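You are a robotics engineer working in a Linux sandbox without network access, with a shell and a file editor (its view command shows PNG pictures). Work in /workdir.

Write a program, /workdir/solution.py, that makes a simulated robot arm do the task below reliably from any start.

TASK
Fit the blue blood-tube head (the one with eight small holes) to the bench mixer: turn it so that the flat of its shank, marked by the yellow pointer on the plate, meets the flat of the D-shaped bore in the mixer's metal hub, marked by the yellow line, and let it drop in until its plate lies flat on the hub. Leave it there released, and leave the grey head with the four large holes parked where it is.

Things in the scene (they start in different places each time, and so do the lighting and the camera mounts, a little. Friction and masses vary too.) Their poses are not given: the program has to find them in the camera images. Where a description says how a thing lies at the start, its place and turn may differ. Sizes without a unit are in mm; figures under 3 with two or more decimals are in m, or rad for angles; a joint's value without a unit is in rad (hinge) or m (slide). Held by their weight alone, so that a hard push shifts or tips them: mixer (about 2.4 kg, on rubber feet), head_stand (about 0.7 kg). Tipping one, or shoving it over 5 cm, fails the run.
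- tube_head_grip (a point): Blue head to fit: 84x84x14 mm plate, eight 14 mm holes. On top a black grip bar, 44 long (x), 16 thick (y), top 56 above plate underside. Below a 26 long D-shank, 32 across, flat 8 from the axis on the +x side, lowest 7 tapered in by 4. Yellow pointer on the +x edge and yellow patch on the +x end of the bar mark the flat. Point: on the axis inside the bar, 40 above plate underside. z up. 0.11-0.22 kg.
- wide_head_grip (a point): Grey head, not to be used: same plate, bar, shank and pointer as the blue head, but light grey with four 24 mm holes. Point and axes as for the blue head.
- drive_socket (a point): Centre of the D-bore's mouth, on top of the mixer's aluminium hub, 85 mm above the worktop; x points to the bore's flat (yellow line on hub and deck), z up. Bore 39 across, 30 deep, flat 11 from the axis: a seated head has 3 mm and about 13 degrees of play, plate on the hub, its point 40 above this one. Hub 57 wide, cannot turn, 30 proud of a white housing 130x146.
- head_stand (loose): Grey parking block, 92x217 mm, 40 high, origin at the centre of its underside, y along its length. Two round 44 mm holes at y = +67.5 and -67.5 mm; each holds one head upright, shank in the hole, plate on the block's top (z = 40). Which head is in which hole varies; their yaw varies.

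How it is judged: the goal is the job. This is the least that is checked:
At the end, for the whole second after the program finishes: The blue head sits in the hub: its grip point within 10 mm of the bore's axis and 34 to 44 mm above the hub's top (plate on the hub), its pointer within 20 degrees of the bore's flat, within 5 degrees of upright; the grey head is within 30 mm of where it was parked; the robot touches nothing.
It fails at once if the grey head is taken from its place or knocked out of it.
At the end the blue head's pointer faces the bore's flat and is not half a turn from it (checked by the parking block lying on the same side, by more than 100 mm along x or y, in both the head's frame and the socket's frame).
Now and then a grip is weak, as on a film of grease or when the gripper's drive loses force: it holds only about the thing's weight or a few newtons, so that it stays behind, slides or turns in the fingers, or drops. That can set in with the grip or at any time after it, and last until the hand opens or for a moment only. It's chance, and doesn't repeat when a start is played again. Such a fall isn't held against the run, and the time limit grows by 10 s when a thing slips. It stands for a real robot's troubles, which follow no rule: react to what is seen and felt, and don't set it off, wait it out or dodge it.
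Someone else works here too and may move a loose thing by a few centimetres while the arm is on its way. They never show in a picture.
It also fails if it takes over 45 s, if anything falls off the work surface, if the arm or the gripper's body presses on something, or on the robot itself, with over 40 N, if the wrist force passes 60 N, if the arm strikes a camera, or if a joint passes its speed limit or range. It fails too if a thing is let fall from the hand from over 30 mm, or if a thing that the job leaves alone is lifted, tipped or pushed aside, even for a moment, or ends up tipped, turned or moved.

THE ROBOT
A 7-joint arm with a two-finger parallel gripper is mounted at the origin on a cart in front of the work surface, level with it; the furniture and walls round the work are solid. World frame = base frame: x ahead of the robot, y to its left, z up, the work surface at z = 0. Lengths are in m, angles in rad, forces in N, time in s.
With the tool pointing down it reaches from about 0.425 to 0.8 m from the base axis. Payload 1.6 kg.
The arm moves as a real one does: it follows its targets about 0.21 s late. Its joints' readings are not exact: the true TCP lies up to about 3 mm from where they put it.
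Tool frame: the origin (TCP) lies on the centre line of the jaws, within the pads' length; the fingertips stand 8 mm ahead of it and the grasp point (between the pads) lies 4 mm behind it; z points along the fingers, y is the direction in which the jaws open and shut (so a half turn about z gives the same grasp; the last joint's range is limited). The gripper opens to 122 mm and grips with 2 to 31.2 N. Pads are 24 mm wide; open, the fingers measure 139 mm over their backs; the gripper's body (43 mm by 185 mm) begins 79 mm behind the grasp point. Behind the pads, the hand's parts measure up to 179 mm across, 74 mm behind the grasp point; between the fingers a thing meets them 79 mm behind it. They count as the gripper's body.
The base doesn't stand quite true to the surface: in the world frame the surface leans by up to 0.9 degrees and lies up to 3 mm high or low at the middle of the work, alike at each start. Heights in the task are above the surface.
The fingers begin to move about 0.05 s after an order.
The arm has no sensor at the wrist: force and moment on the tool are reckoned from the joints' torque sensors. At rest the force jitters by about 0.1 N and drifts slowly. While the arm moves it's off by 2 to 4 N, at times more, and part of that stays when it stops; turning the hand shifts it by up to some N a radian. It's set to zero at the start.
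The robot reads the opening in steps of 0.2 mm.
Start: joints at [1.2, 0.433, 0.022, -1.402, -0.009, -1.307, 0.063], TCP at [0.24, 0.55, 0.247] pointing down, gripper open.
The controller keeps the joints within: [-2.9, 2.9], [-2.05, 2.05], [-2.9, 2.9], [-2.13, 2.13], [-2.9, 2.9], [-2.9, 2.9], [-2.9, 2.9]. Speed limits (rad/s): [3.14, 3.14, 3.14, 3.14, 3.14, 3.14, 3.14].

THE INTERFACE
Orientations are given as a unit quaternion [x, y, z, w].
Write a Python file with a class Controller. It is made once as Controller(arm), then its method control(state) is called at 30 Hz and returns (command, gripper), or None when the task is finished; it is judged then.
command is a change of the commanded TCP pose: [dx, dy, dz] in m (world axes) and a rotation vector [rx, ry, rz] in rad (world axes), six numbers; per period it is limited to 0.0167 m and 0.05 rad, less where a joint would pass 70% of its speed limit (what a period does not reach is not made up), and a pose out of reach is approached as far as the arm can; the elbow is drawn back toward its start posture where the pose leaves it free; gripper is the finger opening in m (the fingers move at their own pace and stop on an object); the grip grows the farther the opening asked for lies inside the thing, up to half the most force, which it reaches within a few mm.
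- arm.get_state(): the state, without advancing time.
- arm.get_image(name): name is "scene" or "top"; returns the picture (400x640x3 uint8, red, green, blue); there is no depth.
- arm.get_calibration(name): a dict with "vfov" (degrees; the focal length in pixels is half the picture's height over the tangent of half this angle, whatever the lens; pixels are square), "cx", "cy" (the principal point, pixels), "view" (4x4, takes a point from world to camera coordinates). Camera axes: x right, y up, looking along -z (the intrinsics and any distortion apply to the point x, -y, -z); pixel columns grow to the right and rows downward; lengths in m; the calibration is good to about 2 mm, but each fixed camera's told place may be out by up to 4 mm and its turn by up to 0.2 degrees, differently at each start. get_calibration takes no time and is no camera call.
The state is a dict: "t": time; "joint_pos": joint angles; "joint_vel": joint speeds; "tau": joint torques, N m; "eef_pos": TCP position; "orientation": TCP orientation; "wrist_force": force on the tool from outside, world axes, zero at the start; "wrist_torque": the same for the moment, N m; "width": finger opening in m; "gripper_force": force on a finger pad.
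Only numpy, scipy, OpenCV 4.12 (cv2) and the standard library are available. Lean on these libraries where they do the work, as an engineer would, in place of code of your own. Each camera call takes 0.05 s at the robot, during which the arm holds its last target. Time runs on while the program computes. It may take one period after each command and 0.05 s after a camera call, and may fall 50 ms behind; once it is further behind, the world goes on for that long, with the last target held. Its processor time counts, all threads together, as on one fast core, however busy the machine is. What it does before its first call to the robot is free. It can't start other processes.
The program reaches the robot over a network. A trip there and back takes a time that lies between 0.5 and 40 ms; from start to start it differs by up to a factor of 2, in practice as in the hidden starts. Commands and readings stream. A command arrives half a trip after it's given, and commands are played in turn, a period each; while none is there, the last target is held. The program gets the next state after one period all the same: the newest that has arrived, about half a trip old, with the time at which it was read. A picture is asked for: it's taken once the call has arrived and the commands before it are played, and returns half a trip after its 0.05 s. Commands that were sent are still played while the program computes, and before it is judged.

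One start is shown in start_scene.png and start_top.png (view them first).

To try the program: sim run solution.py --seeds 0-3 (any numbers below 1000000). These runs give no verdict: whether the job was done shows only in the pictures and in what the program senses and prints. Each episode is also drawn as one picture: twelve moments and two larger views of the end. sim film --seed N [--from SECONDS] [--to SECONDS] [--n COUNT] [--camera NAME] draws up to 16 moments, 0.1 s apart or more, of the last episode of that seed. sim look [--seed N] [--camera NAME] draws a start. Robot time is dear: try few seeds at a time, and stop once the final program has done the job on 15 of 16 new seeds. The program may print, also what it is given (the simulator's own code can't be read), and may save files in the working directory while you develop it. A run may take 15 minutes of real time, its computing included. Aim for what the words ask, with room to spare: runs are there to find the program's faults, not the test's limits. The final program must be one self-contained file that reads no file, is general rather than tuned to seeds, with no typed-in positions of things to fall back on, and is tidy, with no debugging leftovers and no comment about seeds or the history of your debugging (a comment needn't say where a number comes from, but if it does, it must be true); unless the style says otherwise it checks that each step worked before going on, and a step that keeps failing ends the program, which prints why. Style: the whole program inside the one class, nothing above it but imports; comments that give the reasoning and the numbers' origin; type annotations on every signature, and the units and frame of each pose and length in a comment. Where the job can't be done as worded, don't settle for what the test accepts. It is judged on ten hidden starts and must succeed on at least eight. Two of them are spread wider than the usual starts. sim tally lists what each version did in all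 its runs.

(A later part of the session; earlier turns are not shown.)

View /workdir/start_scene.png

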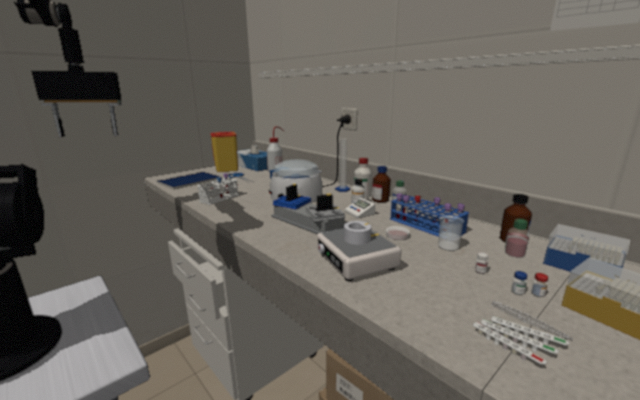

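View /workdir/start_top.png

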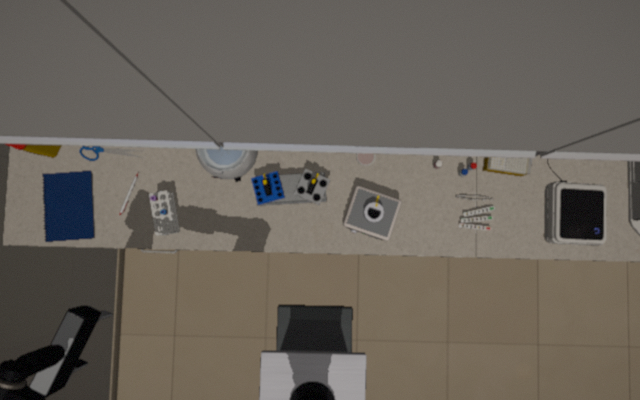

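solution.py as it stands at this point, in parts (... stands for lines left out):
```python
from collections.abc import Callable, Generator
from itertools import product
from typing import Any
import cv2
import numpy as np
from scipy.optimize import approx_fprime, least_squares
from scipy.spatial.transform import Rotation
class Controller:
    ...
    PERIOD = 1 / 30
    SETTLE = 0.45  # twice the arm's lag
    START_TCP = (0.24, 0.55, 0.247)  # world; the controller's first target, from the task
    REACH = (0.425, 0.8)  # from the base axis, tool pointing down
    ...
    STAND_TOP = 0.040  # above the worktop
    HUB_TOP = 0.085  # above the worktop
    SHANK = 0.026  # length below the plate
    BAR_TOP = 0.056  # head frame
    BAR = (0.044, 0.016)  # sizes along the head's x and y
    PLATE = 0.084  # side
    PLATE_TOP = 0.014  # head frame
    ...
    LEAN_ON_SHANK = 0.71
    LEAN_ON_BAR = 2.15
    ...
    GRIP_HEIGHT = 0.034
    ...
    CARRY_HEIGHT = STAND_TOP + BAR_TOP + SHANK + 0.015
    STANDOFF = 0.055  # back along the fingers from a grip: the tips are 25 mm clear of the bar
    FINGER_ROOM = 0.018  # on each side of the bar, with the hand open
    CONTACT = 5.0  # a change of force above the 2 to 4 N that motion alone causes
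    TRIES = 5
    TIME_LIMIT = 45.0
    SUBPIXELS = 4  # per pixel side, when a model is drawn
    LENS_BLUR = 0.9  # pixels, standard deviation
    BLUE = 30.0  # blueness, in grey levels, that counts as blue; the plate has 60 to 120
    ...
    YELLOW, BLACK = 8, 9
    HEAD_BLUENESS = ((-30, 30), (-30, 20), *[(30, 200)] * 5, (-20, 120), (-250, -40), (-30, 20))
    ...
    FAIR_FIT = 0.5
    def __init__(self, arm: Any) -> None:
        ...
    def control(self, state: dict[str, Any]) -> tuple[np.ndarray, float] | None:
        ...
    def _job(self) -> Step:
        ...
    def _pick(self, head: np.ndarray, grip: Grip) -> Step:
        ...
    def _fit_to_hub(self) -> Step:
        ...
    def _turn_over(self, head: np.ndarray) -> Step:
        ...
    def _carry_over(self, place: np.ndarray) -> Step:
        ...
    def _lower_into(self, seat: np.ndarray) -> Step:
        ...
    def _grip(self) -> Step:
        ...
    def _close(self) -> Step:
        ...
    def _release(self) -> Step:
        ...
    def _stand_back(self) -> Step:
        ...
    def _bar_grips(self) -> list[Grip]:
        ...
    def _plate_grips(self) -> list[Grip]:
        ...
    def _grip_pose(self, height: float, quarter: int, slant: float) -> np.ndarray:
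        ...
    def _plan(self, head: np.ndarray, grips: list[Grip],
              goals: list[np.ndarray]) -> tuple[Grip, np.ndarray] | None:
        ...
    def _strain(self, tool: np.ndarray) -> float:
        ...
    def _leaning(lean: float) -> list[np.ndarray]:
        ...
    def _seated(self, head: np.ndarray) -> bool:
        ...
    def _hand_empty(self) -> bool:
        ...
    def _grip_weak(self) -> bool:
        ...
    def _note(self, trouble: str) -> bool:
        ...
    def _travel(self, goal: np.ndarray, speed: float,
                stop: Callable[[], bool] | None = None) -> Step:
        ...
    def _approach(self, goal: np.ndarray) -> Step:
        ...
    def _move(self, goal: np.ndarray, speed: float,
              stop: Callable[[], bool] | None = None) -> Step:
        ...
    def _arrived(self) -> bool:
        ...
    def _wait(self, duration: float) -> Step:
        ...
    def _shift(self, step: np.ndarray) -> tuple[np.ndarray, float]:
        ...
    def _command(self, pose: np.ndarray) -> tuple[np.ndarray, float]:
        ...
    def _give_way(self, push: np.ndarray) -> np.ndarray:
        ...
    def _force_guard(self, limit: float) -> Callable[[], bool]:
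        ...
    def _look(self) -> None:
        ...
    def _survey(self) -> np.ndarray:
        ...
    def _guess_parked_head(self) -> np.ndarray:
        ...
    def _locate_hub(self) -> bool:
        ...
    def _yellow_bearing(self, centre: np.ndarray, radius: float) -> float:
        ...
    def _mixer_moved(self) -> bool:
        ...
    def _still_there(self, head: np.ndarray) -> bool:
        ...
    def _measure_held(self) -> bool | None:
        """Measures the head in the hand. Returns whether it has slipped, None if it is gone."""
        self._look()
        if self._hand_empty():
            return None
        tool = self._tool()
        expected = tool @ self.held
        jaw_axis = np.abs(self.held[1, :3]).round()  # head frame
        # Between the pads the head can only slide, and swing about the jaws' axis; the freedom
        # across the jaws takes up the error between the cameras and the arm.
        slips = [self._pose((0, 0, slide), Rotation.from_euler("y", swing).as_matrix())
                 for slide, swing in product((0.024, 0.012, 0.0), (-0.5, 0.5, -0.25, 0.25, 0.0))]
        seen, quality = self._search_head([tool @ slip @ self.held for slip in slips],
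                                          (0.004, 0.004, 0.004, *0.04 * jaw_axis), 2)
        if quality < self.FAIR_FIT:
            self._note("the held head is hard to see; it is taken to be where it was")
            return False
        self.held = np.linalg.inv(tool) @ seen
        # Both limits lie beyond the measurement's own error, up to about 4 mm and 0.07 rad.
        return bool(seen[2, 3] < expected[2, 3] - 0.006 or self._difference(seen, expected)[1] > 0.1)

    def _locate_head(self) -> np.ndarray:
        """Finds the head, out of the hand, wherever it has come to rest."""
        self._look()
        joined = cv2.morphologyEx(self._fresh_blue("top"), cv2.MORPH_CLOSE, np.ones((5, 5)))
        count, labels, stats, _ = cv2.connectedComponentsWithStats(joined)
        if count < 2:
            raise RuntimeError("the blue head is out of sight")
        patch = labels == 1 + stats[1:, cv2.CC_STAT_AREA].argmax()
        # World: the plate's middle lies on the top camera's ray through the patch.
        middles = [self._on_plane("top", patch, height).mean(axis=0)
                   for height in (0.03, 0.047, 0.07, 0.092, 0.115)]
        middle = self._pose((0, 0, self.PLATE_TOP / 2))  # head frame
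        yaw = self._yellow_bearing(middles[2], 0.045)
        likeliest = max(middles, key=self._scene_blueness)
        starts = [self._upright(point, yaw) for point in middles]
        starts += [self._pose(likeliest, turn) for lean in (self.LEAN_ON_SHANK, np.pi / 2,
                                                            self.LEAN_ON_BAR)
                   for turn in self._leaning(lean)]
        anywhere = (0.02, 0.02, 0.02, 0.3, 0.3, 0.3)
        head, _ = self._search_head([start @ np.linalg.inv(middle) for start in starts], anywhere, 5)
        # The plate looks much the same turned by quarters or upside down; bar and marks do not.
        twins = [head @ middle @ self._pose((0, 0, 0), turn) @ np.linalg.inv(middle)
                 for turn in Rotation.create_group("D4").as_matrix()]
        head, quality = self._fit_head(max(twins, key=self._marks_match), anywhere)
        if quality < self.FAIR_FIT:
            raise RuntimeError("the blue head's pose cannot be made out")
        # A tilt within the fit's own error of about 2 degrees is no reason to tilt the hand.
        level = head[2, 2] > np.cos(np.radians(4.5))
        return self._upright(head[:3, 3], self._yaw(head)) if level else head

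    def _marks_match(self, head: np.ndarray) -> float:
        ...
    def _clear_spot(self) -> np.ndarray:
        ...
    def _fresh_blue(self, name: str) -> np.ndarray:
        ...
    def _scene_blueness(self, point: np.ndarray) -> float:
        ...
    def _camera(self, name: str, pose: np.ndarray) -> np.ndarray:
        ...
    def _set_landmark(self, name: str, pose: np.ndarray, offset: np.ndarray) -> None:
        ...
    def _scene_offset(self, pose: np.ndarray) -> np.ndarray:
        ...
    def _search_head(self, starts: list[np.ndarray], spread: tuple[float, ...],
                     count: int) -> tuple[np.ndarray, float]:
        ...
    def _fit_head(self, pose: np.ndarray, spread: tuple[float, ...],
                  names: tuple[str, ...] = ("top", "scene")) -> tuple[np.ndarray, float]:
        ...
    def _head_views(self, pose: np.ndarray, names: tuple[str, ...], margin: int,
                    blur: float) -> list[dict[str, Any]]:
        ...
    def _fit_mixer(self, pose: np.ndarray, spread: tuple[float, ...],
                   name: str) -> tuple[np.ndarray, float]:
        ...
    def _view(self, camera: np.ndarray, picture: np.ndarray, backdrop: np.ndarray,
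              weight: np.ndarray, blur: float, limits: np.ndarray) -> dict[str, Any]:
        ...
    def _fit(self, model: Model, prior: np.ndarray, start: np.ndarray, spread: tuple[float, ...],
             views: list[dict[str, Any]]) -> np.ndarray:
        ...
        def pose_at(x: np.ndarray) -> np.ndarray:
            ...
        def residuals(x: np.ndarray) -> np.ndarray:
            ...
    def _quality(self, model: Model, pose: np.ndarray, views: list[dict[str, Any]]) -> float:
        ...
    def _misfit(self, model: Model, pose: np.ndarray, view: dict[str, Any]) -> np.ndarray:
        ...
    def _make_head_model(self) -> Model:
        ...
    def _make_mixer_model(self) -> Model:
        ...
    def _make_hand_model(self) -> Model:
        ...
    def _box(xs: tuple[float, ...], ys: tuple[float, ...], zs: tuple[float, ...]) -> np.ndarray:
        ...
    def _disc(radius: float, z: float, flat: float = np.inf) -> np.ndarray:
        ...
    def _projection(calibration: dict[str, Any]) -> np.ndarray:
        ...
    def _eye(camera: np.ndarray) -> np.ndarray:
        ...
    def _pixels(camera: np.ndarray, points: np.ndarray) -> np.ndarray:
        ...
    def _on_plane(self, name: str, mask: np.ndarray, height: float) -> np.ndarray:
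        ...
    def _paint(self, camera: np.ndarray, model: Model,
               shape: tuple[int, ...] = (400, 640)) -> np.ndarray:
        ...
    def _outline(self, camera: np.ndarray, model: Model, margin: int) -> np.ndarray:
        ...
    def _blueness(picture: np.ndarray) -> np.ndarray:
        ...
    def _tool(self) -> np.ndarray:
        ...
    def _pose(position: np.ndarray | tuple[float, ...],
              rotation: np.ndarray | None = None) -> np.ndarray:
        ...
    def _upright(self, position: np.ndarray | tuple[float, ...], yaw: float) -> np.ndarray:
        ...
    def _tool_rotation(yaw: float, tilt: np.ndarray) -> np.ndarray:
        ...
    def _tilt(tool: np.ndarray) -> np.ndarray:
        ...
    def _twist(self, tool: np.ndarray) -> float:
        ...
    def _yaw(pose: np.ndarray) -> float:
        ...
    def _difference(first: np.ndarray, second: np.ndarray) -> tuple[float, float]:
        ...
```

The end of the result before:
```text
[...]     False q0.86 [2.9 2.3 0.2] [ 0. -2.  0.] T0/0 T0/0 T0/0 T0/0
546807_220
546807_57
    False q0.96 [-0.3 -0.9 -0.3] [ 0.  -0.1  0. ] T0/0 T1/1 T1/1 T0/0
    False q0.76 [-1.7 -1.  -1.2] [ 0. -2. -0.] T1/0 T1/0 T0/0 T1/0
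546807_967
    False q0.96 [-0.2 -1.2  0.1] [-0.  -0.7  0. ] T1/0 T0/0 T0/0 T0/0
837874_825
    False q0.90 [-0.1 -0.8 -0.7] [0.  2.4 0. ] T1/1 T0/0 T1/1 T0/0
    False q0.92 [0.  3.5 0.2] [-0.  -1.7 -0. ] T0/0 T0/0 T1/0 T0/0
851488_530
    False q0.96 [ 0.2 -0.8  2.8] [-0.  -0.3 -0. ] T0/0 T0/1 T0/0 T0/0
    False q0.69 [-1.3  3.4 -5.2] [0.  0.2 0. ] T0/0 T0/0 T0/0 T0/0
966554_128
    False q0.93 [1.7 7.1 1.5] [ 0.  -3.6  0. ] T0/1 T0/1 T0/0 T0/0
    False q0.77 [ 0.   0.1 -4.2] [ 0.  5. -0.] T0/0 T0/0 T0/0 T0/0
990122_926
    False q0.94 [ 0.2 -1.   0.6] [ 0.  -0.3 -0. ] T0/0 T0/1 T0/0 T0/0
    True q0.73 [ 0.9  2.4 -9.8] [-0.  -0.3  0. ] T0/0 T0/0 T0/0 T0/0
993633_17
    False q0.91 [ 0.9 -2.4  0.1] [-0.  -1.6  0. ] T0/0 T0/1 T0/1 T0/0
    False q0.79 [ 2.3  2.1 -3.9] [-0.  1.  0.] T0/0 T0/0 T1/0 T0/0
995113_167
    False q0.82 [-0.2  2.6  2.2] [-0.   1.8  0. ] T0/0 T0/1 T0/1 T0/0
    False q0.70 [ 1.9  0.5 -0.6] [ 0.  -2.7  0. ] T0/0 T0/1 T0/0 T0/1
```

```bash
cd /workdir; python3 - <<'E'
s=open('solution.py').read()
i=s.index("        self.held = np.linalg.inv(tool) @ seen");j=s.index("    def _locate_head")
s=s[:i]+'''        # The measurement errs by up to about 4 mm in height and 0.08 rad in swing: a smaller
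        # swing is not acted on, and it takes twice those errors to count as a slip.
        _, swing = self._difference(seen, expected)
        if swing < 0.08:
            seen = self._pose(seen[:3, 3], expected[:3, :3])
        self.held = np.linalg.inv(tool) @ seen
        return bool(seen[2, 3] < expected[2, 3] - 0.008 or swing > 0.16)

'''+s[j:]
open('solution.py','w').write(s)
E
awk 'length>100{print FNR": "length}' solution.py; sed -n 1,420p solution.py
```

```bash
cd /workdir; sed -n '420,$p' solution.py
```

```text
276: 102
580: 101
628: 101
680: 101
764: 101
797: 102
from collections.abc import Callable, Generator
from itertools import product
from typing import Any

import cv2
import numpy as np
from scipy.optimize import approx_fprime, least_squares
from scipy.spatial.transform import Rotation


class Controller:
    """Moves the blue tube head from its stand into the mixer's D-bore.

    Poses are found by drawing a model of the thing and fitting the drawing to the pictures.
    The cameras and the arm each err by several mm, more than the bore's 3 mm of play, so the
    head is measured again in the hand, over the hub, with the same cameras that found the hub:
    their errors then cancel.

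    Lengths are in m, angles in rad, forces in N and times in s. A pose is a 4x4 matrix that
    takes a thing's own frame to the world frame, unless a comment says otherwise.
    Head frame: origin on the axis at the plate's underside, x to the pointer, z up.
    Hub frame: origin at the centre of the bore's mouth, x to the flat, z up.
    A seated head therefore has the hub's pose.
    """

    # A job step: yields (command, finger opening) once a period and returns its result.
    Step = Generator[tuple[np.ndarray, float], None, Any]
    # A model: convex patches (points, material, outward normal or None), in its own frame.
    Model = list[tuple[np.ndarray, int, np.ndarray | None]]
    # A grip: the TCP's pose in the head frame, and the head's width between the jaws.
    Grip = tuple[np.ndarray, float]

    PERIOD = 1 / 30
    SETTLE = 0.45  # twice the arm's lag
    START_TCP = (0.24, 0.55, 0.247)  # world; the controller's first target, from the task
    REACH = (0.425, 0.8)  # from the base axis, tool pointing down

    # Sizes from the task.
    STAND_TOP = 0.040  # above the worktop
    HUB_TOP = 0.085  # above the worktop
    SHANK = 0.026  # length below the plate
    BAR_TOP = 0.056  # head frame
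    BAR = (0.044, 0.016)  # sizes along the head's x and y
    PLATE = 0.084  # side
    PLATE_TOP = 0.014  # head frame
    # A fallen head's tilt, on a plate edge and the shank's tip or the bar's top; from the sizes.
    LEAN_ON_SHANK = 0.71
    LEAN_ON_BAR = 2.15

    # Head frame: TCP height for the grip. The fingertips stay 12 mm above the plate, which
    # covers the errors of surface and arm, and the pads cover 30 mm of the bar.
    GRIP_HEIGHT = 0.034
    # World height of the carried plate: the shank passes 15 mm over the parked grey head.
    CARRY_HEIGHT = STAND_TOP + BAR_TOP + SHANK + 0.015
    STANDOFF = 0.055  # back along the fingers from a grip: the tips are 25 mm clear of the bar
    FINGER_ROOM = 0.018  # on each side of the bar, with the hand open
    CONTACT = 5.0  # a change of force above the 2 to 4 N that motion alone causes
    TRIES = 5
    TIME_LIMIT = 45.0

    SUBPIXELS = 4  # per pixel side, when a model is drawn
    LENS_BLUR = 0.9  # pixels, standard deviation
    BLUE = 30.0  # blueness, in grey levels, that counts as blue; the plate has 60 to 120
    # The head's materials: 0 the backdrop, 1 the shank, 2 to 6 the plate's faces, 7 its holes,
    # then the marks and the bar; and the blueness that each may have in any light.
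    YELLOW, BLACK = 8, 9
    HEAD_BLUENESS = ((-30, 30), (-30, 20), *[(30, 200)] * 5, (-20, 120), (-250, -40), (-30, 20))
    # The least share of the pictures' contrast that a right pose explains, even in long shadows
    # or partly hidden. In plain view it explains about 0.9; a look-alike of the hub about 0.25.
    FAIR_FIT = 0.5

    def __init__(self, arm: Any) -> None:
        self.arm = arm
        self.head_model = self._make_head_model()
        self.mixer_model = self._make_mixer_model()
        self.cameras = {name: self._projection(arm.get_calibration(name))
                        for name in ("top", "scene")}
        self.state = arm.get_state()
        self.target = self._tool()  # the commanded TCP pose
        self.target[:3, :3] = self._tool_rotation(self._yaw(self.target), np.zeros(3))
        self.target[:3, 3] = self.START_TCP
        self.opening = self.state["width"]
        self.pictures: dict[str, np.ndarray] = {}
        self.backdrop: dict[str, np.ndarray] = {}  # blueness of the room without the head
        # Per landmark, world: where the top camera puts it, and the scene camera's offset there.
        self.landmarks: dict[str, tuple[np.ndarray, np.ndarray]] = {}
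        self.hub = np.eye(4)
        self.mixer_picture = np.zeros(0)  # the scene picture from which self.hub dates
        self.held = np.eye(4)  # the head's pose in the tool frame
        self.grip_width = min(self.BAR)
        self.job = self._job()

    def control(self, state: dict[str, Any]) -> tuple[np.ndarray, float] | None:
        self.state = state
        try:
            return next(self.job, None)
        except RuntimeError as error:
            print(f"Giving up at {state['t']:.1f} s: {error}")
            return None

    # ------------------------------------------------------------------ the job

    def _job(self) -> Step:
        """Picks and fits the head until the cameras show it seated."""
        head = self._survey()
        for _ in range(self.TRIES):
            if plan := self._plan(head, self._bar_grips(), [self.hub]):
                if (yield from self._pick(head, plan[0])):
                    yield from self._fit_to_hub()
            else:
                yield from self._turn_over(head)
            # Standing back takes 3 s; with no time for that, a look past the hand has to do.
            if self.state["t"] > self.TIME_LIMIT - 5.0 and self._still_there(self.hub):
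                break
            yield from self._stand_back()
            head = self._locate_head()
            if self._seated(head):
                break
            if self._mixer_moved():
                self._locate_hub()  # if the head hides it, the check over the hub comes back to it
        else:
            raise RuntimeError("the head is still not seated after every try")
        print(f"The blue head is seated, at {self.state['t']:.1f} s.")

    def _pick(self, head: np.ndarray, grip: Grip) -> Step:
        """Grips the head and lifts it. Returns False, with the hand empty, if that fails."""
        self.held, self.grip_width = np.linalg.inv(grip[0]), grip[1]
        grasp = head @ grip[0]
        hover = grasp @ self._pose((0, 0, -self.STANDOFF))
        above = hover.copy()
        above[2, 3] = max(hover[2, 3], self.CARRY_HEIGHT)
        self.opening = self.grip_width + 2 * self.FINGER_ROOM
        yield from self._travel(above, 0.3)
        for goal in (hover, grasp):
            before = self.target.copy()
            if not (yield from self._approach(goal)):
                yield from self._move(before, 0.1)
                return self._note("the fingers met something on the way down")
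            if not self._still_there(head):
                yield from self._move(before, 0.1)
                return self._note("the head was moved while the arm was on its way")
        if not (yield from self._grip()):
            yield from self._release()
            return self._note("no sound grip on the head")

        # The jaws square the head to themselves, but leave it where it was along them.
        self.held[:3, 3] = (np.linalg.inv(self._tool()) @ head)[:3, 3]
        lifted = self.target.copy()
        lifted[2, 3] += max(self.CARRY_HEIGHT - head[2, 3], self.SHANK + 0.015)
        firm = yield from self._move(lifted, 0.12, self._grip_weak)
        yield from self._wait(self.SETTLE)
        slipped = self._measure_held()
        if slipped is None:
            yield from self._release()
            return self._note("the head did not come along")
        if slipped or not firm or self._grip_weak():
            # A weak grip may last until the hand opens, so it is renewed before the carry.
            yield from self._lower_into(head)
            yield from self._release()
            return self._note("the grip is weak; the head is put back")
        return True

    def _fit_to_hub(self) -> Step:
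        """Carries the held head to the hub, lowers it in and lets go."""
        for _ in range(self.TRIES):
            if not (yield from self._carry_over(self.hub)):
                return
            if not self._mixer_moved():
                gap = yield from self._lower_into(self.hub)
                self._look()
                # A shank on the rim leaves 26 mm; within 8 mm it is in the bore and drops home.
                if self._hand_empty() or (gap < 0.008 and not self._mixer_moved()):
                    yield from self._release()
                    return
                self._note(f"the head is not in the bore, {1000 * gap:.0f} mm above its seat")
            else:
                self._note("the mixer was moved")
            # Back toward the stand, the hand uncovers the mixer and the head stays over the bench.
            aside = self.hub.copy()
            aside[:2, 3] = self.landmarks["stand"][0][0], self.hub[1, 3] + 0.25
            if not (yield from self._carry_over(aside)):
                return
            if not self._locate_hub():
                raise RuntimeError("the mixer's hub is no longer to be seen")
        raise RuntimeError("the shank does not go into the bore")

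    def _turn_over(self, head: np.ndarray) -> Step:
        """Takes a head that has fallen on its bar by the plate, and lays it down bar up."""
        self._note("the head's grip bar is out of the hand's reach")
        spot = self._clear_spot() + (0, 0, self.PLATE / 2 * np.sin(self.LEAN_ON_SHANK))
        rests = [self._pose(spot, turn) for turn in self._leaning(self.LEAN_ON_SHANK)]
        plan = self._plan(head, self._plate_grips(), rests)
        if plan is None:
            raise RuntimeError("the head has fallen where the hand cannot take it")
        grip, rest = plan
        if (yield from self._pick(head, grip)) and (yield from self._carry_over(rest)):
            yield from self._lower_into(rest)
            yield from self._release()

    def _carry_over(self, place: np.ndarray) -> Step:
        """Carries the head over the pose `place` and measures it. Returns False if it is lost."""
        over = place.copy()
        over[2, 3] = self.CARRY_HEIGHT
        yield from self._travel(over @ np.linalg.inv(self.held), 0.25, self._hand_empty)
        if self._measure_held() is None:
            yield from self._release()
            return self._note("the head was lost on the way")
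        return True

    def _lower_into(self, seat: np.ndarray) -> Step:
        """Lowers the held head to the pose `seat` until it touches. Returns the height left."""
        goal = seat @ np.linalg.inv(self.held)
        start = goal.copy()
        start[2, 3] = min(goal[2, 3] + self.SHANK + 0.010, self.target[2, 3])
        yield from self._move(start, 0.1, self._hand_empty)
        yield from self._wait(0.3)
        free = self.state["wrist_force"].copy()
        while self.target[2, 3] > goal[2, 3] - 0.008 and not self._hand_empty():
            # The arm runs on for 0.21 s at about 2 N/mm, so it is slow and light near the seat.
            # Higher up it may press harder, for the shank's taper to guide it in.
            near = self.target[2, 3] < goal[2, 3] + 0.003
            speed, limit = (0.012, 3.0) if near else (0.03, self.CONTACT)
            push = self.state["wrist_force"] - free
            if push[2] > limit:
                break
            yield self._shift(self._give_way(push * (1, 1, 0)) - (0, 0, speed * self.PERIOD))
        # Taking back what the arm has not reached keeps it from springing when the hand opens.
        rest = self.target.copy()
        rest[2, 3] = max(rest[2, 3], self.state["eef_pos"][2] + 0.001)
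        yield from self._move(rest, 0.05)
        yield from self._wait(0.3)
        return self.state["eef_pos"][2] - goal[2, 3]

    def _grip(self) -> Step:
        """Closes on the bar, and once more if the pads press weakly. Returns whether it holds."""
        for _ in range(2):
            if not (yield from self._close()):
                return False
            if not self._grip_weak():
                return True
            self._note("the pads press weakly")
        return False

    def _close(self) -> Step:
        """Closes, giving way sideways so as not to drag the stand. Returns if it met the bar."""
        width, jaw_axis = self.grip_width, self.target[:3, 1].copy()
        # Quickly to 11 mm a side, about the most that cameras and arm err together; then slowly.
        self.opening = width + 0.022
        yield from self._wait(0.2)
        free = self.state["wrist_force"].copy()
        for _ in range(round(3.0 / self.PERIOD)):
            push = jaw_axis * ((self.state["wrist_force"] - free) @ jaw_axis)
            if np.linalg.norm(push) < 2.5:
                self.opening -= 0.03 * self.PERIOD
            if self.opening < width - 0.001:
                self.opening = 0.0
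                yield from self._wait(0.4)
                return abs(self.state["width"] - width) < 0.003
            yield self._shift(self._give_way(push))
        return False

    def _release(self) -> Step:
        """Opens the hand and draws it back along the fingers, clear of the bar."""
        self.opening = self.grip_width + 2 * self.FINGER_ROOM
        yield from self._wait(0.4)
        yield from self._move(self.target @ self._pose((0, 0, -self.STANDOFF)), 0.12)

    def _stand_back(self) -> Step:
        """Takes the empty hand out of both cameras' view of the place where it has worked.

        It goes to the near limit of reach, and to the left since the scene camera is on the right.
        """
        bearing = np.arctan2(self.target[1, 3], self.target[0, 3]) + 0.45
        position = (self.REACH[0] + 0.015) * np.array([np.cos(bearing), np.sin(bearing), 0.0])
        position[2] = self.CARRY_HEIGHT + self.GRIP_HEIGHT + 0.02
        yield from self._travel(self._pose(position, self._tool_rotation(bearing, np.zeros(3))), 0.25)

    def _bar_grips(self) -> list[Grip]:
        """The grips on the bar, the plain ones across its thickness first.

        Slanted grips and those across its length let a leaning head be taken with the hand
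        near vertical.
        """
        return [(self._grip_pose(self.GRIP_HEIGHT, quarter, slant), self.BAR[1 - quarter % 2])
                for quarter, slant in product((0, 2, 1, 3), np.linspace(-0.6, 0.6, 13))]

    def _plate_grips(self) -> list[Grip]:
        """The grips across the plate's middle; the head passes between the fingers at any slant."""
        return [(self._grip_pose(self.PLATE_TOP / 2, quarter, slant), self.PLATE)
                for quarter, slant in product(range(4), np.arange(-2.4, 2.5, 0.1))]

    def _grip_pose(self, height: float, quarter: int, slant: float) -> np.ndarray:
        """Head frame: the TCP on the axis, turned by quarters and slanted about the jaws' axis."""
        turn = Rotation.from_euler("ZYX", (quarter * np.pi / 2, slant, np.pi))
        return self._pose((0, 0, height), turn.as_matrix())

    def _plan(self, head: np.ndarray, grips: list[Grip],
              goals: list[np.ndarray]) -> tuple[Grip, np.ndarray] | None:
        """The grip and goal pose for the head that tilt and twist the hand least, if any."""
        best, least = None, np.inf
        for grip in grips:
            pick = self._strain(head @ grip[0])
            for goal in goals if pick < least else ():
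                # 5 rad per m of width: the narrow grip wins unless it costs 0.14 rad more tilt.
                cost = max(pick, self._strain(goal @ grip[0])) + 5 * grip[1]
                if cost < least:
                    best, least = (grip, goal), cost
        return best

    def _strain(self, tool: np.ndarray) -> float:
        """How awkward it is to work at a TCP pose, in rad of tilt; infinite if beyond the arm.

        Tilted by over 0.9 rad, the gripper's body would come down among the things. The span
        from shoulder (0.17 above the base) to wrist (0.27 behind the TCP) runs from 0.45 to 0.89,
        as fitted to the arm's readings; past 0.84 the arm is so straight that its elbow swings.
        """
        tilt = np.arccos(np.clip(-tool[2, 2], -1, 1))
        if tilt > 0.9:
            return np.inf
        back = tool[:3, 3] - self.STANDOFF * tool[:3, 2]
        path = np.array([tool[:3, 3], back, (*back[:2], self.CARRY_HEIGHT + self.GRIP_HEIGHT)])
        spans = np.linalg.norm(path - 0.27 * tool[:3, 2] - (0, 0, 0.17), axis=1)
        twist = abs(self._twist(tool))
        if spans.min() < 0.45 or spans.max() > 0.84 or twist > 2.75:
            return np.inf
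        return tilt + 0.05 * twist + max(0.0, spans.max() - 0.75)

    @staticmethod
    def _leaning(lean: float) -> list[np.ndarray]:
        """The head's rotations that lean it by `lean` onto any plate edge, in 12 headings."""
        angles = list(product(np.arange(12) * np.pi / 6, (lean,), np.arange(4) * np.pi / 2))
        return list(Rotation.from_euler("ZYZ", angles).as_matrix())

    def _seated(self, head: np.ndarray) -> bool:
        """Whether the head is in the bore: within its play, plus the cameras' error."""
        error = np.linalg.inv(self.hub) @ head
        return bool(np.linalg.norm(error[:2, 3]) < 0.007 and abs(error[2, 3]) < 0.004
                    and error[2, 2] > np.cos(np.radians(4))
                    and abs(self._yaw(error)) < np.radians(17))

    def _hand_empty(self) -> bool:
        return self.state["width"] < min(self.BAR) / 2

    def _grip_weak(self) -> bool:
        """A sound grip presses with 15.6 N, half the gripper's most, steady to 0.1 N."""
        return self.state["gripper_force"] < 14.0

    def _note(self, trouble: str) -> bool:
        """Reports a step that did not work; returns False for the step to pass on."""
        print(f"At {self.state['t']:.1f} s: {trouble}.")
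        return False

    # ------------------------------------------------------------------ motion

    def _travel(self, goal: np.ndarray, speed: float,
                stop: Callable[[], bool] | None = None) -> Step:
        """Moves through free space to a TCP pose, rising first if low, and comes to rest."""
        blocked = self._force_guard(4 * self.CONTACT)
        legs = [goal]
        safe_height = min(goal[2, 3], self.CARRY_HEIGHT + self.GRIP_HEIGHT)
        if self.target[2, 3] < safe_height - 0.008:
            legs.insert(0, self.target.copy())
            legs[0][2, 3] = safe_height
        for _ in range(self.TRIES):
            for leg in legs:
                yield from self._move(leg, speed, lambda: blocked() or bool(stop and stop()))
            if blocked():
                raise RuntimeError("the arm ran into something")
            yield from self._wait(self.SETTLE)
            if self._arrived():
                return
            # The controller does not make up motion that it has cut short, so that is done here.
            yield from self._wait(self.SETTLE)
            self.target, legs = self._tool(), [goal]
        raise RuntimeError("the arm cannot reach the pose it needs")

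    def _approach(self, goal: np.ndarray) -> Step:
        """Moves slowly to a TCP pose among things. Returns whether it got there untouched."""
        if self._difference(self.target, goal)[0] < 0.001:
            return True
        touched = self._force_guard(1.5 * self.CONTACT)
        if not (yield from self._move(goal, 0.07, touched)):
            return False
        yield from self._wait(self.SETTLE)
        return self._arrived() and not touched()

    def _move(self, goal: np.ndarray, speed: float,
              stop: Callable[[], bool] | None = None) -> Step:
        """Moves the TCP straight to `goal` at a mean `speed`. Returns False if `stop` fires."""
        # Twist and tilt are blended apart so that the last joint never goes through its limit.
        ends = np.array([[*pose[:3, 3], self._twist(pose), *self._tilt(pose)]
                         for pose in (self.target, goal)])
        change = ends[1] - ends[0]
        distance = np.linalg.norm(change[:3])
        # The profile peaks at 1.5 times its mean; 0.95 rad/s keeps that under the 1.5 rad/s limit.
        # The last term holds the acceleration of short moves to about 1 m/s^2.
        duration = max(distance / speed, np.linalg.norm(change[3:]) / 0.95, np.sqrt(6 * distance))
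        count = int(np.ceil(duration / self.PERIOD - 0.01))
        for index in range(1, count + 1):
            if stop and stop():
                return False
            share = index / count
            point = ends[0] + change * share ** 2 * (3 - 2 * share)
            yaw = np.arctan2(point[1], point[0]) + point[3]
            yield self._command(self._pose(point[:3], self._tool_rotation(yaw, point[4:])))
        return True

    def _arrived(self) -> bool:
        """Whether the TCP is at its target, but for the few mm that joint friction leaves."""
        distance, angle = self._difference(self._tool(), self.target)
        return distance < 0.010 and angle < 0.05

    def _wait(self, duration: float) -> Step:
        for _ in range(round(duration / self.PERIOD)):
            yield self._command(self.target)

    def _shift(self, step: np.ndarray) -> tuple[np.ndarray, float]:
        """The command that moves the TCP by `step`, world axes."""
        return self._command(self._pose(step) @ self.target)
```

```text

    def _command(self, pose: np.ndarray) -> tuple[np.ndarray, float]:
        """The command that makes `pose` the TCP's target."""
        turn = Rotation.from_matrix(pose[:3, :3] @ self.target[:3, :3].T).as_rotvec()
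        step = pose[:3, 3] - self.target[:3, 3]
        self.target = pose
        return np.concatenate([step, turn]), self.opening

    def _give_way(self, push: np.ndarray) -> np.ndarray:
        """One period's step along a force: 2 mm/s for each N above 2 N, stable with the lag."""
        size = np.linalg.norm(push)
        return push * (1 - 2.0 / size) * 0.002 * self.PERIOD if size > 2.0 else np.zeros(3)

    def _force_guard(self, limit: float) -> Callable[[], bool]:
        """A test of whether the force on the tool has changed by `limit` since this call."""
        free = self.state["wrist_force"].copy()
        return lambda: bool(np.linalg.norm(self.state["wrist_force"] - free) > limit)

    # ------------------------------------------------------------------ finding things

    def _look(self) -> None:
        self.pictures = {name: self.arm.get_image(name).astype(np.float32)
                         for name in self.cameras}
        self.state = self.arm.get_state()

    def _survey(self) -> np.ndarray:
        """The first look: finds the hub, learns the backdrop, returns the parked head's pose."""
        self._look()
        if not self._locate_hub():
            raise RuntimeError("the mixer's hub is not to be seen")
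        head = self._guess_parked_head()
        for name in self.cameras:
            # The margin of 8 pixels covers the disagreement between the cameras.
            around = self._outline(self.cameras[name] @ head, self.head_model, 8)
            blueness = self._blueness(self.pictures[name])
            edge = cv2.dilate(around, None) > around
            self.backdrop[name] = np.where(around > 0, np.median(blueness[edge]), blueness)
        head, quality = self._fit_head(head, (0.01, 0.01, 0, 0, 0, 0.2), ("top",))
        if quality < self.FAIR_FIT:
            raise RuntimeError("the blue head is not to be seen on its stand")
        seen, _ = self._fit_head(head, (0.004, 0.004, 0.004, 0, 0, 0), ("scene",))
        self._set_landmark("stand", head, self._scene_offset(head) + (seen - head)[:3, 3])
        return head

    def _guess_parked_head(self) -> np.ndarray:
        """The rough pose of the blue patch, within reach, that is most like the plate."""
        picture = self.pictures["top"]
        blueness = self._blueness(picture)
        blue = (blueness > self.BLUE) & (blueness > 0.3 * picture[..., 2])
        count, labels = cv2.connectedComponents(blue.astype(np.uint8))
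        plate_top = self.STAND_TOP + self.PLATE_TOP
        guesses = []
        for label in range(1, count):
            points = self._on_plane("top", labels == label, plate_top)
            centre, sides, angle = cv2.minAreaRect(points[:, :2].astype(np.float32))
            misfit = np.abs(np.array(sides) - self.PLATE).max()
            if misfit < 0.025 and np.hypot(*centre) < self.REACH[1]:
                guesses.append((misfit, centre, np.radians(angle)))
        if not guesses:
            raise RuntimeError("no blue plate is in view")
        _, centre, angle = min(guesses)
        # The outline gives the yaw up to a quarter turn; the yellow marks choose the quarter.
        pointer = self._yellow_bearing(np.array([*centre, plate_top + 0.02]), 0.045)
        yaw = angle + np.pi / 2 * round((pointer - angle) / (np.pi / 2))
        return self._upright((*centre, self.STAND_TOP), yaw)

    def _locate_hub(self) -> bool:
        """Finds the hub from above, as a dark bore in a bright ring. Returns whether it could."""
        camera = self.cameras["top"]
        pixel = (self._eye(camera)[2] - self.HUB_TOP) / np.linalg.norm(
            np.cross(camera[0, :3], camera[2, :3]))  # its size at the hub's height
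        half = round(0.045 / pixel)
        radius = np.hypot(*np.mgrid[-half:half + 1, -half:half + 1]) * pixel
        template = np.select([radius < 0.018, radius < 0.0285], [0.0, 1.0], 0.6)
        score = cv2.matchTemplate(self.pictures["top"].mean(axis=2), template.astype(np.float32),
                                  cv2.TM_CCOEFF_NORMED)
        score = np.pad(score, half)
        for _ in range(self.TRIES):
            peak = score == score.max()
            centre = self._on_plane("top", peak, self.HUB_TOP)[0]
            cv2.circle(score, cv2.minMaxLoc(score)[3], half, 0.0, -1)
            if np.hypot(*centre[:2]) > self.REACH[1]:
                continue
            guess = self._upright(centre, self._yellow_bearing(centre, 0.055))
            hub, quality = self._fit_mixer(guess, (0.01, 0.01, 0, 0, 0, 0.2), "top")
            if quality > self.FAIR_FIT:
                seen, _ = self._fit_mixer(hub, (0.005, 0.005, 0.005, 0, 0, 0), "scene")
                self._set_landmark("hub", hub, (seen - hub)[:3, 3])
                self.hub, self.mixer_picture = hub, self.pictures["scene"]
                return True
        return False

    def _yellow_bearing(self, centre: np.ndarray, radius: float) -> float:
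        """The world bearing, from the point `centre`, of the yellow marks within `radius`."""
        yellowness = -self._blueness(self.pictures["top"])
        offsets = self._on_plane("top", yellowness > 15, centre[2]) - centre
        near = np.linalg.norm(offsets, axis=1) < radius
        # The fourth power lets the marks outweigh the faint yellow of the worktop.
        x, y, _ = yellowness[yellowness > 15][near] ** 4 @ offsets[near]
        return float(np.arctan2(y, x))

    def _mixer_moved(self) -> bool:
        """Whether the housing, below the hand, has left its place in the scene picture."""
        centre = self._pixels(self.cameras["scene"] @ self.hub, np.array([[0, 0, -0.055]]))[0]
        before = cv2.getRectSubPix(self.mixer_picture, (71, 31), centre)
        now = cv2.getRectSubPix(self.pictures["scene"], (111, 71), centre)
        best = cv2.minMaxLoc(cv2.matchTemplate(now, before, cv2.TM_CCOEFF_NORMED))[3]
        return bool(np.abs(np.array(best) - 20).max() > 1)

    def _still_there(self, head: np.ndarray) -> bool:
        """Looks past the hand: is the head still at the pose `head`?"""
        self._look()
        seen, quality = self._fit_head(head, (0.01, 0.01, 0.002, 0, 0, 0.1))
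        distance, angle = self._difference(seen, head)
        return quality > self.FAIR_FIT and distance < 0.005 and angle < 0.1

    def _measure_held(self) -> bool | None:
        """Measures the head in the hand. Returns whether it has slipped, None if it is gone."""
        self._look()
        if self._hand_empty():
            return None
        tool = self._tool()
        expected = tool @ self.held
        jaw_axis = np.abs(self.held[1, :3]).round()  # head frame
        # Between the pads the head can only slide, and swing about the jaws' axis; the freedom
        # across the jaws takes up the error between the cameras and the arm.
        slips = [self._pose((0, 0, slide), Rotation.from_euler("y", swing).as_matrix())
                 for slide, swing in product((0.024, 0.012, 0.0), (-0.5, 0.5, -0.25, 0.25, 0.0))]
        seen, quality = self._search_head([tool @ slip @ self.held for slip in slips],
                                          (0.004, 0.004, 0.004, *0.04 * jaw_axis), 2)
        if quality < self.FAIR_FIT:
            self._note("the held head is hard to see; it is taken to be where it was")
            return False
        # The measurement errs by up to about 4 mm in height and 0.08 rad in swing: a smaller
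        # swing is not acted on, and it takes twice those errors to count as a slip.
        _, swing = self._difference(seen, expected)
        if swing < 0.08:
            seen = self._pose(seen[:3, 3], expected[:3, :3])
        self.held = np.linalg.inv(tool) @ seen
        return bool(seen[2, 3] < expected[2, 3] - 0.008 or swing > 0.16)

    def _locate_head(self) -> np.ndarray:
        """Finds the head, out of the hand, wherever it has come to rest."""
        self._look()
        joined = cv2.morphologyEx(self._fresh_blue("top"), cv2.MORPH_CLOSE, np.ones((5, 5)))
        count, labels, stats, _ = cv2.connectedComponentsWithStats(joined)
        if count < 2:
            raise RuntimeError("the blue head is out of sight")
        patch = labels == 1 + stats[1:, cv2.CC_STAT_AREA].argmax()
        # World: the plate's middle lies on the top camera's ray through the patch.
        middles = [self._on_plane("top", patch, height).mean(axis=0)
                   for height in (0.03, 0.047, 0.07, 0.092, 0.115)]
        middle = self._pose((0, 0, self.PLATE_TOP / 2))  # head frame
        yaw = self._yellow_bearing(middles[2], 0.045)
        likeliest = max(middles, key=self._scene_blueness)
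        starts = [self._upright(point, yaw) for point in middles]
        starts += [self._pose(likeliest, turn) for lean in (self.LEAN_ON_SHANK, np.pi / 2,
                                                            self.LEAN_ON_BAR)
                   for turn in self._leaning(lean)]
        anywhere = (0.02, 0.02, 0.02, 0.3, 0.3, 0.3)
        head, _ = self._search_head([start @ np.linalg.inv(middle) for start in starts], anywhere, 5)
        # The plate looks much the same turned by quarters or upside down; bar and marks do not.
        twins = [head @ middle @ self._pose((0, 0, 0), turn) @ np.linalg.inv(middle)
                 for turn in Rotation.create_group("D4").as_matrix()]
        head, quality = self._fit_head(max(twins, key=self._marks_match), anywhere)
        if quality < self.FAIR_FIT:
            raise RuntimeError("the blue head's pose cannot be made out")
        # A tilt within the fit's own error of about 2 degrees is no reason to tilt the hand.
        level = head[2, 2] > np.cos(np.radians(4.5))
        return self._upright(head[:3, 3], self._yaw(head)) if level else head

    def _marks_match(self, head: np.ndarray) -> float:
        """How well the pictures show black and yellow where a head at this pose has them.

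        The bar shows under 60 grey levels and the marks under -60 in blueness, in any light seen.
        """
        score = 0.0
        for name, picture in self.pictures.items():
            materials = self._paint(self._camera(name, head) @ head, self.head_model)
            score += np.sum(80 - picture[materials == self.BLACK].max(axis=1))
            score += np.sum(-self._blueness(picture[materials == self.YELLOW]) - 30)
        return float(score)

    def _clear_spot(self) -> np.ndarray:
        """The world point of the worktop, abreast of the stand, farthest from any outline."""
        edges = cv2.Canny(self.pictures["top"].astype(np.uint8), 40, 80)
        room = cv2.distanceTransform(255 - edges, cv2.DIST_L2, 3)
        spots = np.array([(self.landmarks["stand"][0][0], y, 0.0)
                          for y in np.arange(-0.4, 0.4, 0.01)])
        columns, rows = self._pixels(self.cameras["top"], spots).round().astype(int).T
        return spots[room[rows, columns].argmax()]

    def _fresh_blue(self, name: str) -> np.ndarray:
        """A mask of the pixels that are blue now and were not so in the backdrop."""
        floor = np.maximum(self.backdrop[name], 0.0)  # black on a yellowish ground is not blue
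        return (self._blueness(self.pictures[name]) > floor + self.BLUE).astype(np.uint8)

    def _scene_blueness(self, point: np.ndarray) -> float:
        """How many freshly blue pixels the scene camera sees within a plate's size of a point."""
        centre = self._pixels(self._camera("scene", self._pose(point)), point[None])[0]
        return float(cv2.getRectSubPix(self._fresh_blue("scene"), (31, 21), centre).sum())

    def _camera(self, name: str, pose: np.ndarray) -> np.ndarray:
        """A camera's matrix, corrected to agree with the top camera about things near `pose`."""
        offset = self._scene_offset(pose) if name == "scene" else np.zeros(3)
        return self.cameras[name] @ self._pose(offset)

    def _set_landmark(self, name: str, pose: np.ndarray, offset: np.ndarray) -> None:
        """Keeps the scene camera's world offset at `pose`, but for the unsure part along its ray."""
        ray = pose[:3, 3] - self._eye(self.cameras["scene"])
        self.landmarks[name] = (pose[:3, 3], offset - ray * (offset @ ray) / (ray @ ray))

    def _scene_offset(self, pose: np.ndarray) -> np.ndarray:
        """World: where the scene camera puts a thing at `pose`, less where the top camera does."""
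        places, offsets = (np.array(column) for column in zip(*self.landmarks.values()))
        weights = 1 / (np.sum((places - pose[:3, 3])[:, :2] ** 2, axis=1) + 1e-6)
        return np.average(offsets, axis=0, weights=weights)

    # ------------------------------------------------------------------ fitting models

    def _search_head(self, starts: list[np.ndarray], spread: tuple[float, ...],
                     count: int) -> tuple[np.ndarray, float]:
        """The best fit of the head from the `count` most promising of several rough poses."""
        # All are judged on the same pixels, or a wrong pose could pass its faults off as hidden.
        rough, fine = (self._head_views(starts[-1], tuple(self.cameras), 25, blur)
                       for blur in (2.5, 0.5))
        ranked = sorted(starts, key=lambda pose: -self._quality(self.head_model, pose, rough))
        best = (ranked[0], 0.0)
        for start in ranked[:count]:
            pose, _ = self._fit_head(start, spread)
            best = max(best, (pose, self._quality(self.head_model, pose, fine)),
                       key=lambda fit: fit[1])
            if best[1] > 0.9:
                break
        return best

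    def _fit_head(self, pose: np.ndarray, spread: tuple[float, ...],
                  names: tuple[str, ...] = ("top", "scene")) -> tuple[np.ndarray, float]:
        """Fits the head to the named pictures, coarsely and then finely."""
        fitted = pose
        for margin, blur in ((12, 2.0), (5, 0.0)):
            views = self._head_views(fitted, names, margin, blur)
            fitted = self._fit(self.head_model, pose, fitted, spread, views)
        return fitted, self._quality(self.head_model, fitted, views)

    def _head_views(self, pose: np.ndarray, names: tuple[str, ...], margin: int,
                    blur: float) -> list[dict[str, Any]]:
        """What the pictures show of a head near `pose`, in blueness, which shadows change least."""
        views = []
        for name in names:
            camera = self._camera(name, pose)
            blueness, backdrop = self._blueness(self.pictures[name]), self.backdrop[name]
            # Only pixels on or beside fresh colour count, since the arm or the grey head may
            # hide the rest; the hand is left out, and a blue backdrop is trusted less.
            coloured = (np.abs(blueness - backdrop) > self.BLUE).astype(np.uint8)
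            coloured[(blueness < self.BLUE) & (blueness > -2 * self.BLUE)] = 0
            weight = cv2.dilate(coloured, None, iterations=3 + round(blur)).astype(np.float32)
            weight *= self._outline(camera @ pose, self.head_model, margin)
            weight *= 1 - self._outline(camera @ self._tool(), self._make_hand_model(), 1)
            if not blur:
                # Once the pose is close, a gap in the plate wider than a hole is something in front.
                gaps = self._outline(camera @ pose, self.head_model, 0) & (blueness < self.BLUE)
                weight *= 1 - cv2.dilate(cv2.erode(gaps, None, iterations=3), None, iterations=5)
            weight[cv2.dilate(backdrop, None, iterations=2) > self.BLUE] *= 0.3
            views.append(self._view(camera, blueness[..., None], backdrop[..., None], weight, blur,
                                    np.array(self.HEAD_BLUENESS)))
        return [view for view in views if len(view["weight"]) > 30]

    def _fit_mixer(self, pose: np.ndarray, spread: tuple[float, ...],
                   name: str) -> tuple[np.ndarray, float]:
        """Fits the mixer's top to one picture, in colour, coarsely and then finely."""
        camera, picture, fitted = self.cameras[name], self.pictures[name], pose
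        for blur in (2.0, 1.0, 0.0):
            weight = self._outline(camera @ fitted, self.mixer_model, 0).astype(np.float32)
            views = [self._view(camera, picture, np.zeros_like(picture), weight, blur,
                                np.array([(0, 255)]))]
            fitted = self._fit(self.mixer_model, pose, fitted, spread, views)
        return fitted, self._quality(self.mixer_model, fitted, views)

    def _view(self, camera: np.ndarray, picture: np.ndarray, backdrop: np.ndarray,
              weight: np.ndarray, blur: float, limits: np.ndarray) -> dict[str, Any]:
        """The weighted pixels of a picture, blurred by `blur` pixels to widen a fit's catch.

        `limits` holds the least and the most that each material may show, in grey levels.
        """
        x, y, width, height = cv2.boundingRect(cv2.dilate((weight > 0).astype(np.uint8), None,
                                                          iterations=3))
        window = np.s_[y:y + height, x:x + width]
        used = weight[window] > 0
        if blur:
            picture, backdrop = (cv2.GaussianBlur(image, (0, 0), blur).reshape(image.shape)
                                 for image in (picture, backdrop))
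        # The camera that draws the window at SUBPIXELS times the picture's resolution.
        scale, centre = self.SUBPIXELS, (self.SUBPIXELS - 1) / 2
        zoom = np.array([[scale, 0, centre - scale * x], [0, scale, centre - scale * y], [0, 0, 1]])
        cells = np.arange(width * height).reshape(height, width)
        return {"camera": zoom @ camera, "used": used, "weight": weight[window][used][:, None],
                "cells": cells.repeat(scale, axis=0).repeat(scale, axis=1),
                "seen": picture[window][used], "backdrop": backdrop[window][used],
                "blur": np.hypot(blur, self.LENS_BLUR), "limits": limits}

    def _fit(self, model: Model, prior: np.ndarray, start: np.ndarray, spread: tuple[float, ...],
             views: list[dict[str, Any]]) -> np.ndarray:
        """The pose near `prior` that draws the views best.

        `spread` says how far the prior may be out along the thing's own x, y, z and in the turns
        about them; 0 holds that part fixed.
        """
        if not views:
            return start
        free = np.array(spread) > 0
        unit = np.array([0.001] * 3 + [0.025] * 3)[free]  # each moves a plate edge by about 1 mm
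        noise = 30.0  # grey levels per spread: a prior counts like a few badly drawn pixels

        def pose_at(x: np.ndarray) -> np.ndarray:
            change = np.zeros(6)
            change[free] = x * unit
            return prior @ self._pose(change[:3], Rotation.from_rotvec(change[3:]).as_matrix())

        def residuals(x: np.ndarray) -> np.ndarray:
            misfits = [self._misfit(model, pose_at(x), view).ravel() for view in views]
            return np.concatenate([*misfits, noise * x * unit / np.array(spread)[free]])

        lead = np.linalg.inv(prior) @ start
        first = np.r_[lead[:3, 3], Rotation.from_matrix(lead[:3, :3]).as_rotvec()][free] / unit
        # Steps of about 1 mm for the slopes, as the drawing changes by whole subpixels. The
        # unknowns are offset so that the solver's first step and its tolerance are sensible.
        result = least_squares(lambda x: residuals(x - 10), first + 10,
                               lambda x: approx_fprime(x - 10, residuals, 1.0),
                               loss="soft_l1", f_scale=15.0, max_nfev=10, xtol=0.003, ftol=0.002)
        return pose_at(result.x - 10)

    def _quality(self, model: Model, pose: np.ndarray, views: list[dict[str, Any]]) -> float:
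        """The share of the views' contrast that the model explains at `pose`."""
        if not views:
            return 0.0
        left = sum(np.sum(self._misfit(model, pose, view) ** 2) for view in views)
        contrast = 0.0
        for view in views:
            fresh = view["seen"] - view["backdrop"]
            contrast += np.sum((view["weight"] * (fresh - fresh.mean(axis=0))) ** 2)
        return float(1 - left / contrast)

    def _misfit(self, model: Model, pose: np.ndarray, view: dict[str, Any]) -> np.ndarray:
        """The view's pixels less the drawn model, its materials given the colours that suit best."""
        canvas = self._paint(view["camera"] @ pose, model, view["cells"].shape)
        count = 1 + max(material for _, material, _ in model)
        cover = np.bincount((view["cells"] * count + canvas).ravel(),
                            minlength=view["used"].size * count)
        cover = cover.reshape(*view["used"].shape, count).astype(np.float32) / self.SUBPIXELS ** 2
        cover = cv2.GaussianBlur(cover, (0, 0), view["blur"])[view["used"]]
        wanted = (view["seen"] - cover[:, :1] * view["backdrop"]) * view["weight"]
        cover = cover * view["weight"]
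        # The small ridge keeps a material that barely shows from taking an absurd colour.
        colours = np.linalg.solve(cover.T @ cover + 0.05 * np.eye(count), cover.T @ wanted)
        return wanted - cover @ np.clip(colours, view["limits"][:, :1], view["limits"][:, 1:])

    # ------------------------------------------------------------------ models

    def _make_head_model(self) -> Model:
        """Head frame. Holes and marks are measured from top pictures, the rest is the task's."""
        # Drawn 1 mm smaller all round than it is, the plate matches its pictures best.
        up, half, top = np.array([0.0, 0.0, 1.0]), self.PLATE / 2 - 0.001, self.PLATE_TOP
        shank = np.vstack([self._disc(0.016, 0.0, flat=0.008),
                           self._disc(0.014, -self.SHANK, flat=0.006)])
        model = [(shank, 1, None), (self._box((-half, half), (-half, half), (0,)), 2, -up)]
        for index, side in enumerate((-1.0, 1.0)):
            model += [(self._box((side * half,), (-half, half), (0, top)), 3 + index,
                       np.array([side, 0, 0])),
                      (self._box((-half, half), (side * half,), (0, top)), 5 + index,
                       np.array([0, side, 0]))]
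        model.append((self._box((-half, half), (-half, half), (top,)), 2, up))
        model += [(self._disc(0.007, top) + (x, y, 0), 7, up)
                  for x, y in product((-0.0285, -0.0095, 0.0095, 0.0285), (-0.03, 0.03))]
        pointer = self._box((0.024, 0.043), (-0.003, 0.003), (top,))
        bar = self._box((-0.022, 0.022), (-0.008, 0.008), (top, self.BAR_TOP))
        patch = self._box((0.008, 0.022), (-0.006, 0.006), (self.BAR_TOP,))
        return model + [(pointer, self.YELLOW, up), (bar, self.BLACK, None), (patch, self.YELLOW, up)]

    def _make_mixer_model(self) -> Model:
        """Hub frame. Grey deck and lines are measured from top pictures, the rest is the task's."""
        deck = -0.030
        patches = [self._box((-0.063, 0.063), (-0.071, 0.071), (deck,)),
                   self._box((-0.056, 0.056), (-0.064, 0.064), (deck,)),
                   self._box((0.030, 0.054), (-0.003, 0.003), (deck,)),
                   np.vstack([self._disc(0.0285, deck), self._disc(0.0285, 0.0)]),
                   self._disc(0.0285, 0.0),
                   self._disc(0.0195, 0.0, flat=0.011),
                   self._box((0.016, 0.028), (-0.002, 0.002), (0.0,))]
        return [(points, 1 + index, None) for index, points in enumerate(patches)]

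    def _make_hand_model(self) -> Model:
        """Tool frame: the fingers at their present opening, and the body."""
        inner = self.state["width"] / 2
        fingers = [self._box((-0.012, 0.012), (side * inner, side * (inner + 0.009)),
                             (0.008, -0.083)) for side in (-1, 1)]
        body = self._box((-0.0215, 0.0215), (-0.0925, 0.0925), (-0.078, -0.17))
        return [(points, 1, None) for points in (*fingers, body)]

    @staticmethod
    def _box(xs: tuple[float, ...], ys: tuple[float, ...], zs: tuple[float, ...]) -> np.ndarray:
        return np.array(list(product(xs, ys, zs)))

    @staticmethod
    def _disc(radius: float, z: float, flat: float = np.inf) -> np.ndarray:
        """Points round the z axis, cut off at x = `flat`."""
        angles = np.arange(24) * np.pi / 12
        return np.column_stack([np.minimum(radius * np.cos(angles), flat),
                                radius * np.sin(angles), np.full(24, z)])

    # ------------------------------------------------------------------ cameras

    @staticmethod
    def _projection(calibration: dict[str, Any]) -> np.ndarray:
        """The 3x4 matrix from world points to pixels of the 640x400 picture."""
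        focal = 200 / np.tan(np.radians(calibration["vfov"]) / 2)
        lens = np.array([[focal, 0, calibration["cx"]], [0, focal, calibration["cy"]], [0, 0, 1]])
        return lens @ np.diag([1.0, -1.0, -1.0]) @ np.asarray(calibration["view"])[:3]

    @staticmethod
    def _eye(camera: np.ndarray) -> np.ndarray:
        """The camera's position, in the frame that its matrix takes points from."""
        return -np.linalg.solve(camera[:, :3], camera[:, 3])

    @staticmethod
    def _pixels(camera: np.ndarray, points: np.ndarray) -> np.ndarray:
        projected = points @ camera[:, :3].T + camera[:, 3]
        return projected[:, :2] / projected[:, 2:]

    def _on_plane(self, name: str, mask: np.ndarray, height: float) -> np.ndarray:
        """The world points at z = `height` that the masked pixels show."""
        rows, columns = np.nonzero(mask)
        camera = self.cameras[name]
        rays = np.linalg.solve(camera[:, :3], np.array([columns, rows, np.ones(len(rows))])).T
        eye = self._eye(camera)
        return eye + rays * (height - eye[2]) / rays[:, 2:]

    def _paint(self, camera: np.ndarray, model: Model,
               shape: tuple[int, ...] = (400, 640)) -> np.ndarray:
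        """The material that each pixel shows, 0 for none. `camera` takes model points to pixels."""
        eye = self._eye(camera)
        canvas = np.zeros(shape, np.uint8)
        # Patches are listed from the bottom up, the order in which to paint them from above.
        for points, material, normal in model if eye[2] > 0 else model[::-1]:
            if normal is None or (eye - points[0]) @ normal > 0:
                corners = (16 * self._pixels(camera, points)).round().astype(np.int32)
                cv2.fillConvexPoly(canvas, cv2.convexHull(corners), material, shift=4)
        return canvas

    def _outline(self, camera: np.ndarray, model: Model, margin: int) -> np.ndarray:
        """A mask of the pixels that a model covers, widened by `margin` pixels."""
        return cv2.dilate(np.minimum(self._paint(camera, model), 1), None, iterations=margin)

    @staticmethod
    def _blueness(picture: np.ndarray) -> np.ndarray:
        """Grey levels: positive for blue, negative for yellow, near 0 for black, grey and white."""
        return picture[..., 2] - (picture[..., 0] + picture[..., 1]) / 2

    # ------------------------------------------------------------------ poses

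    def _tool(self) -> np.ndarray:
        """The TCP's pose as the joints read it."""
        return self._pose(self.state["eef_pos"],
                          Rotation.from_quat(self.state["orientation"]).as_matrix())

    @staticmethod
    def _pose(position: np.ndarray | tuple[float, ...],
              rotation: np.ndarray | None = None) -> np.ndarray:
        pose = np.eye(4)
        pose[:3, 3] = position
        if rotation is not None:
            pose[:3, :3] = rotation
        return pose

    def _upright(self, position: np.ndarray | tuple[float, ...], yaw: float) -> np.ndarray:
        return self._pose(position, Rotation.from_euler("z", yaw).as_matrix())

    @staticmethod
    def _tool_rotation(yaw: float, tilt: np.ndarray) -> np.ndarray:
        """The tool pointing down at `yaw`, then tilted by a world rotation vector."""
        return (Rotation.from_rotvec(tilt) * Rotation.from_euler("ZX", (yaw, np.pi))).as_matrix()

    @staticmethod
    def _tilt(tool: np.ndarray) -> np.ndarray:
        """The world rotation vector that takes straight down to the tool's z axis."""
        return Rotation.align_vectors(tool[:3, 2], (0.0, 0.0, -1.0))[0].as_rotvec()

    def _twist(self, tool: np.ndarray) -> float:
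        """The tool's yaw less its bearing from the base: about what the last joint must turn."""
        level = Rotation.from_rotvec(-self._tilt(tool)).as_matrix() @ tool[:3, :3]
        angle = self._yaw(level) - np.arctan2(tool[1, 3], tool[0, 3])
        return float((angle + np.pi) % (2 * np.pi) - np.pi)

    @staticmethod
    def _yaw(pose: np.ndarray) -> float:
        return float(np.arctan2(pose[1, 0], pose[0, 0]))

    @staticmethod
    def _difference(first: np.ndarray, second: np.ndarray) -> tuple[float, float]:
        """The distance and the angle between two poses."""
        return (float(np.linalg.norm((first - second)[:3, 3])),
                float(Rotation.from_matrix(first[:3, :3].T @ second[:3, :3]).magnitude()))
```

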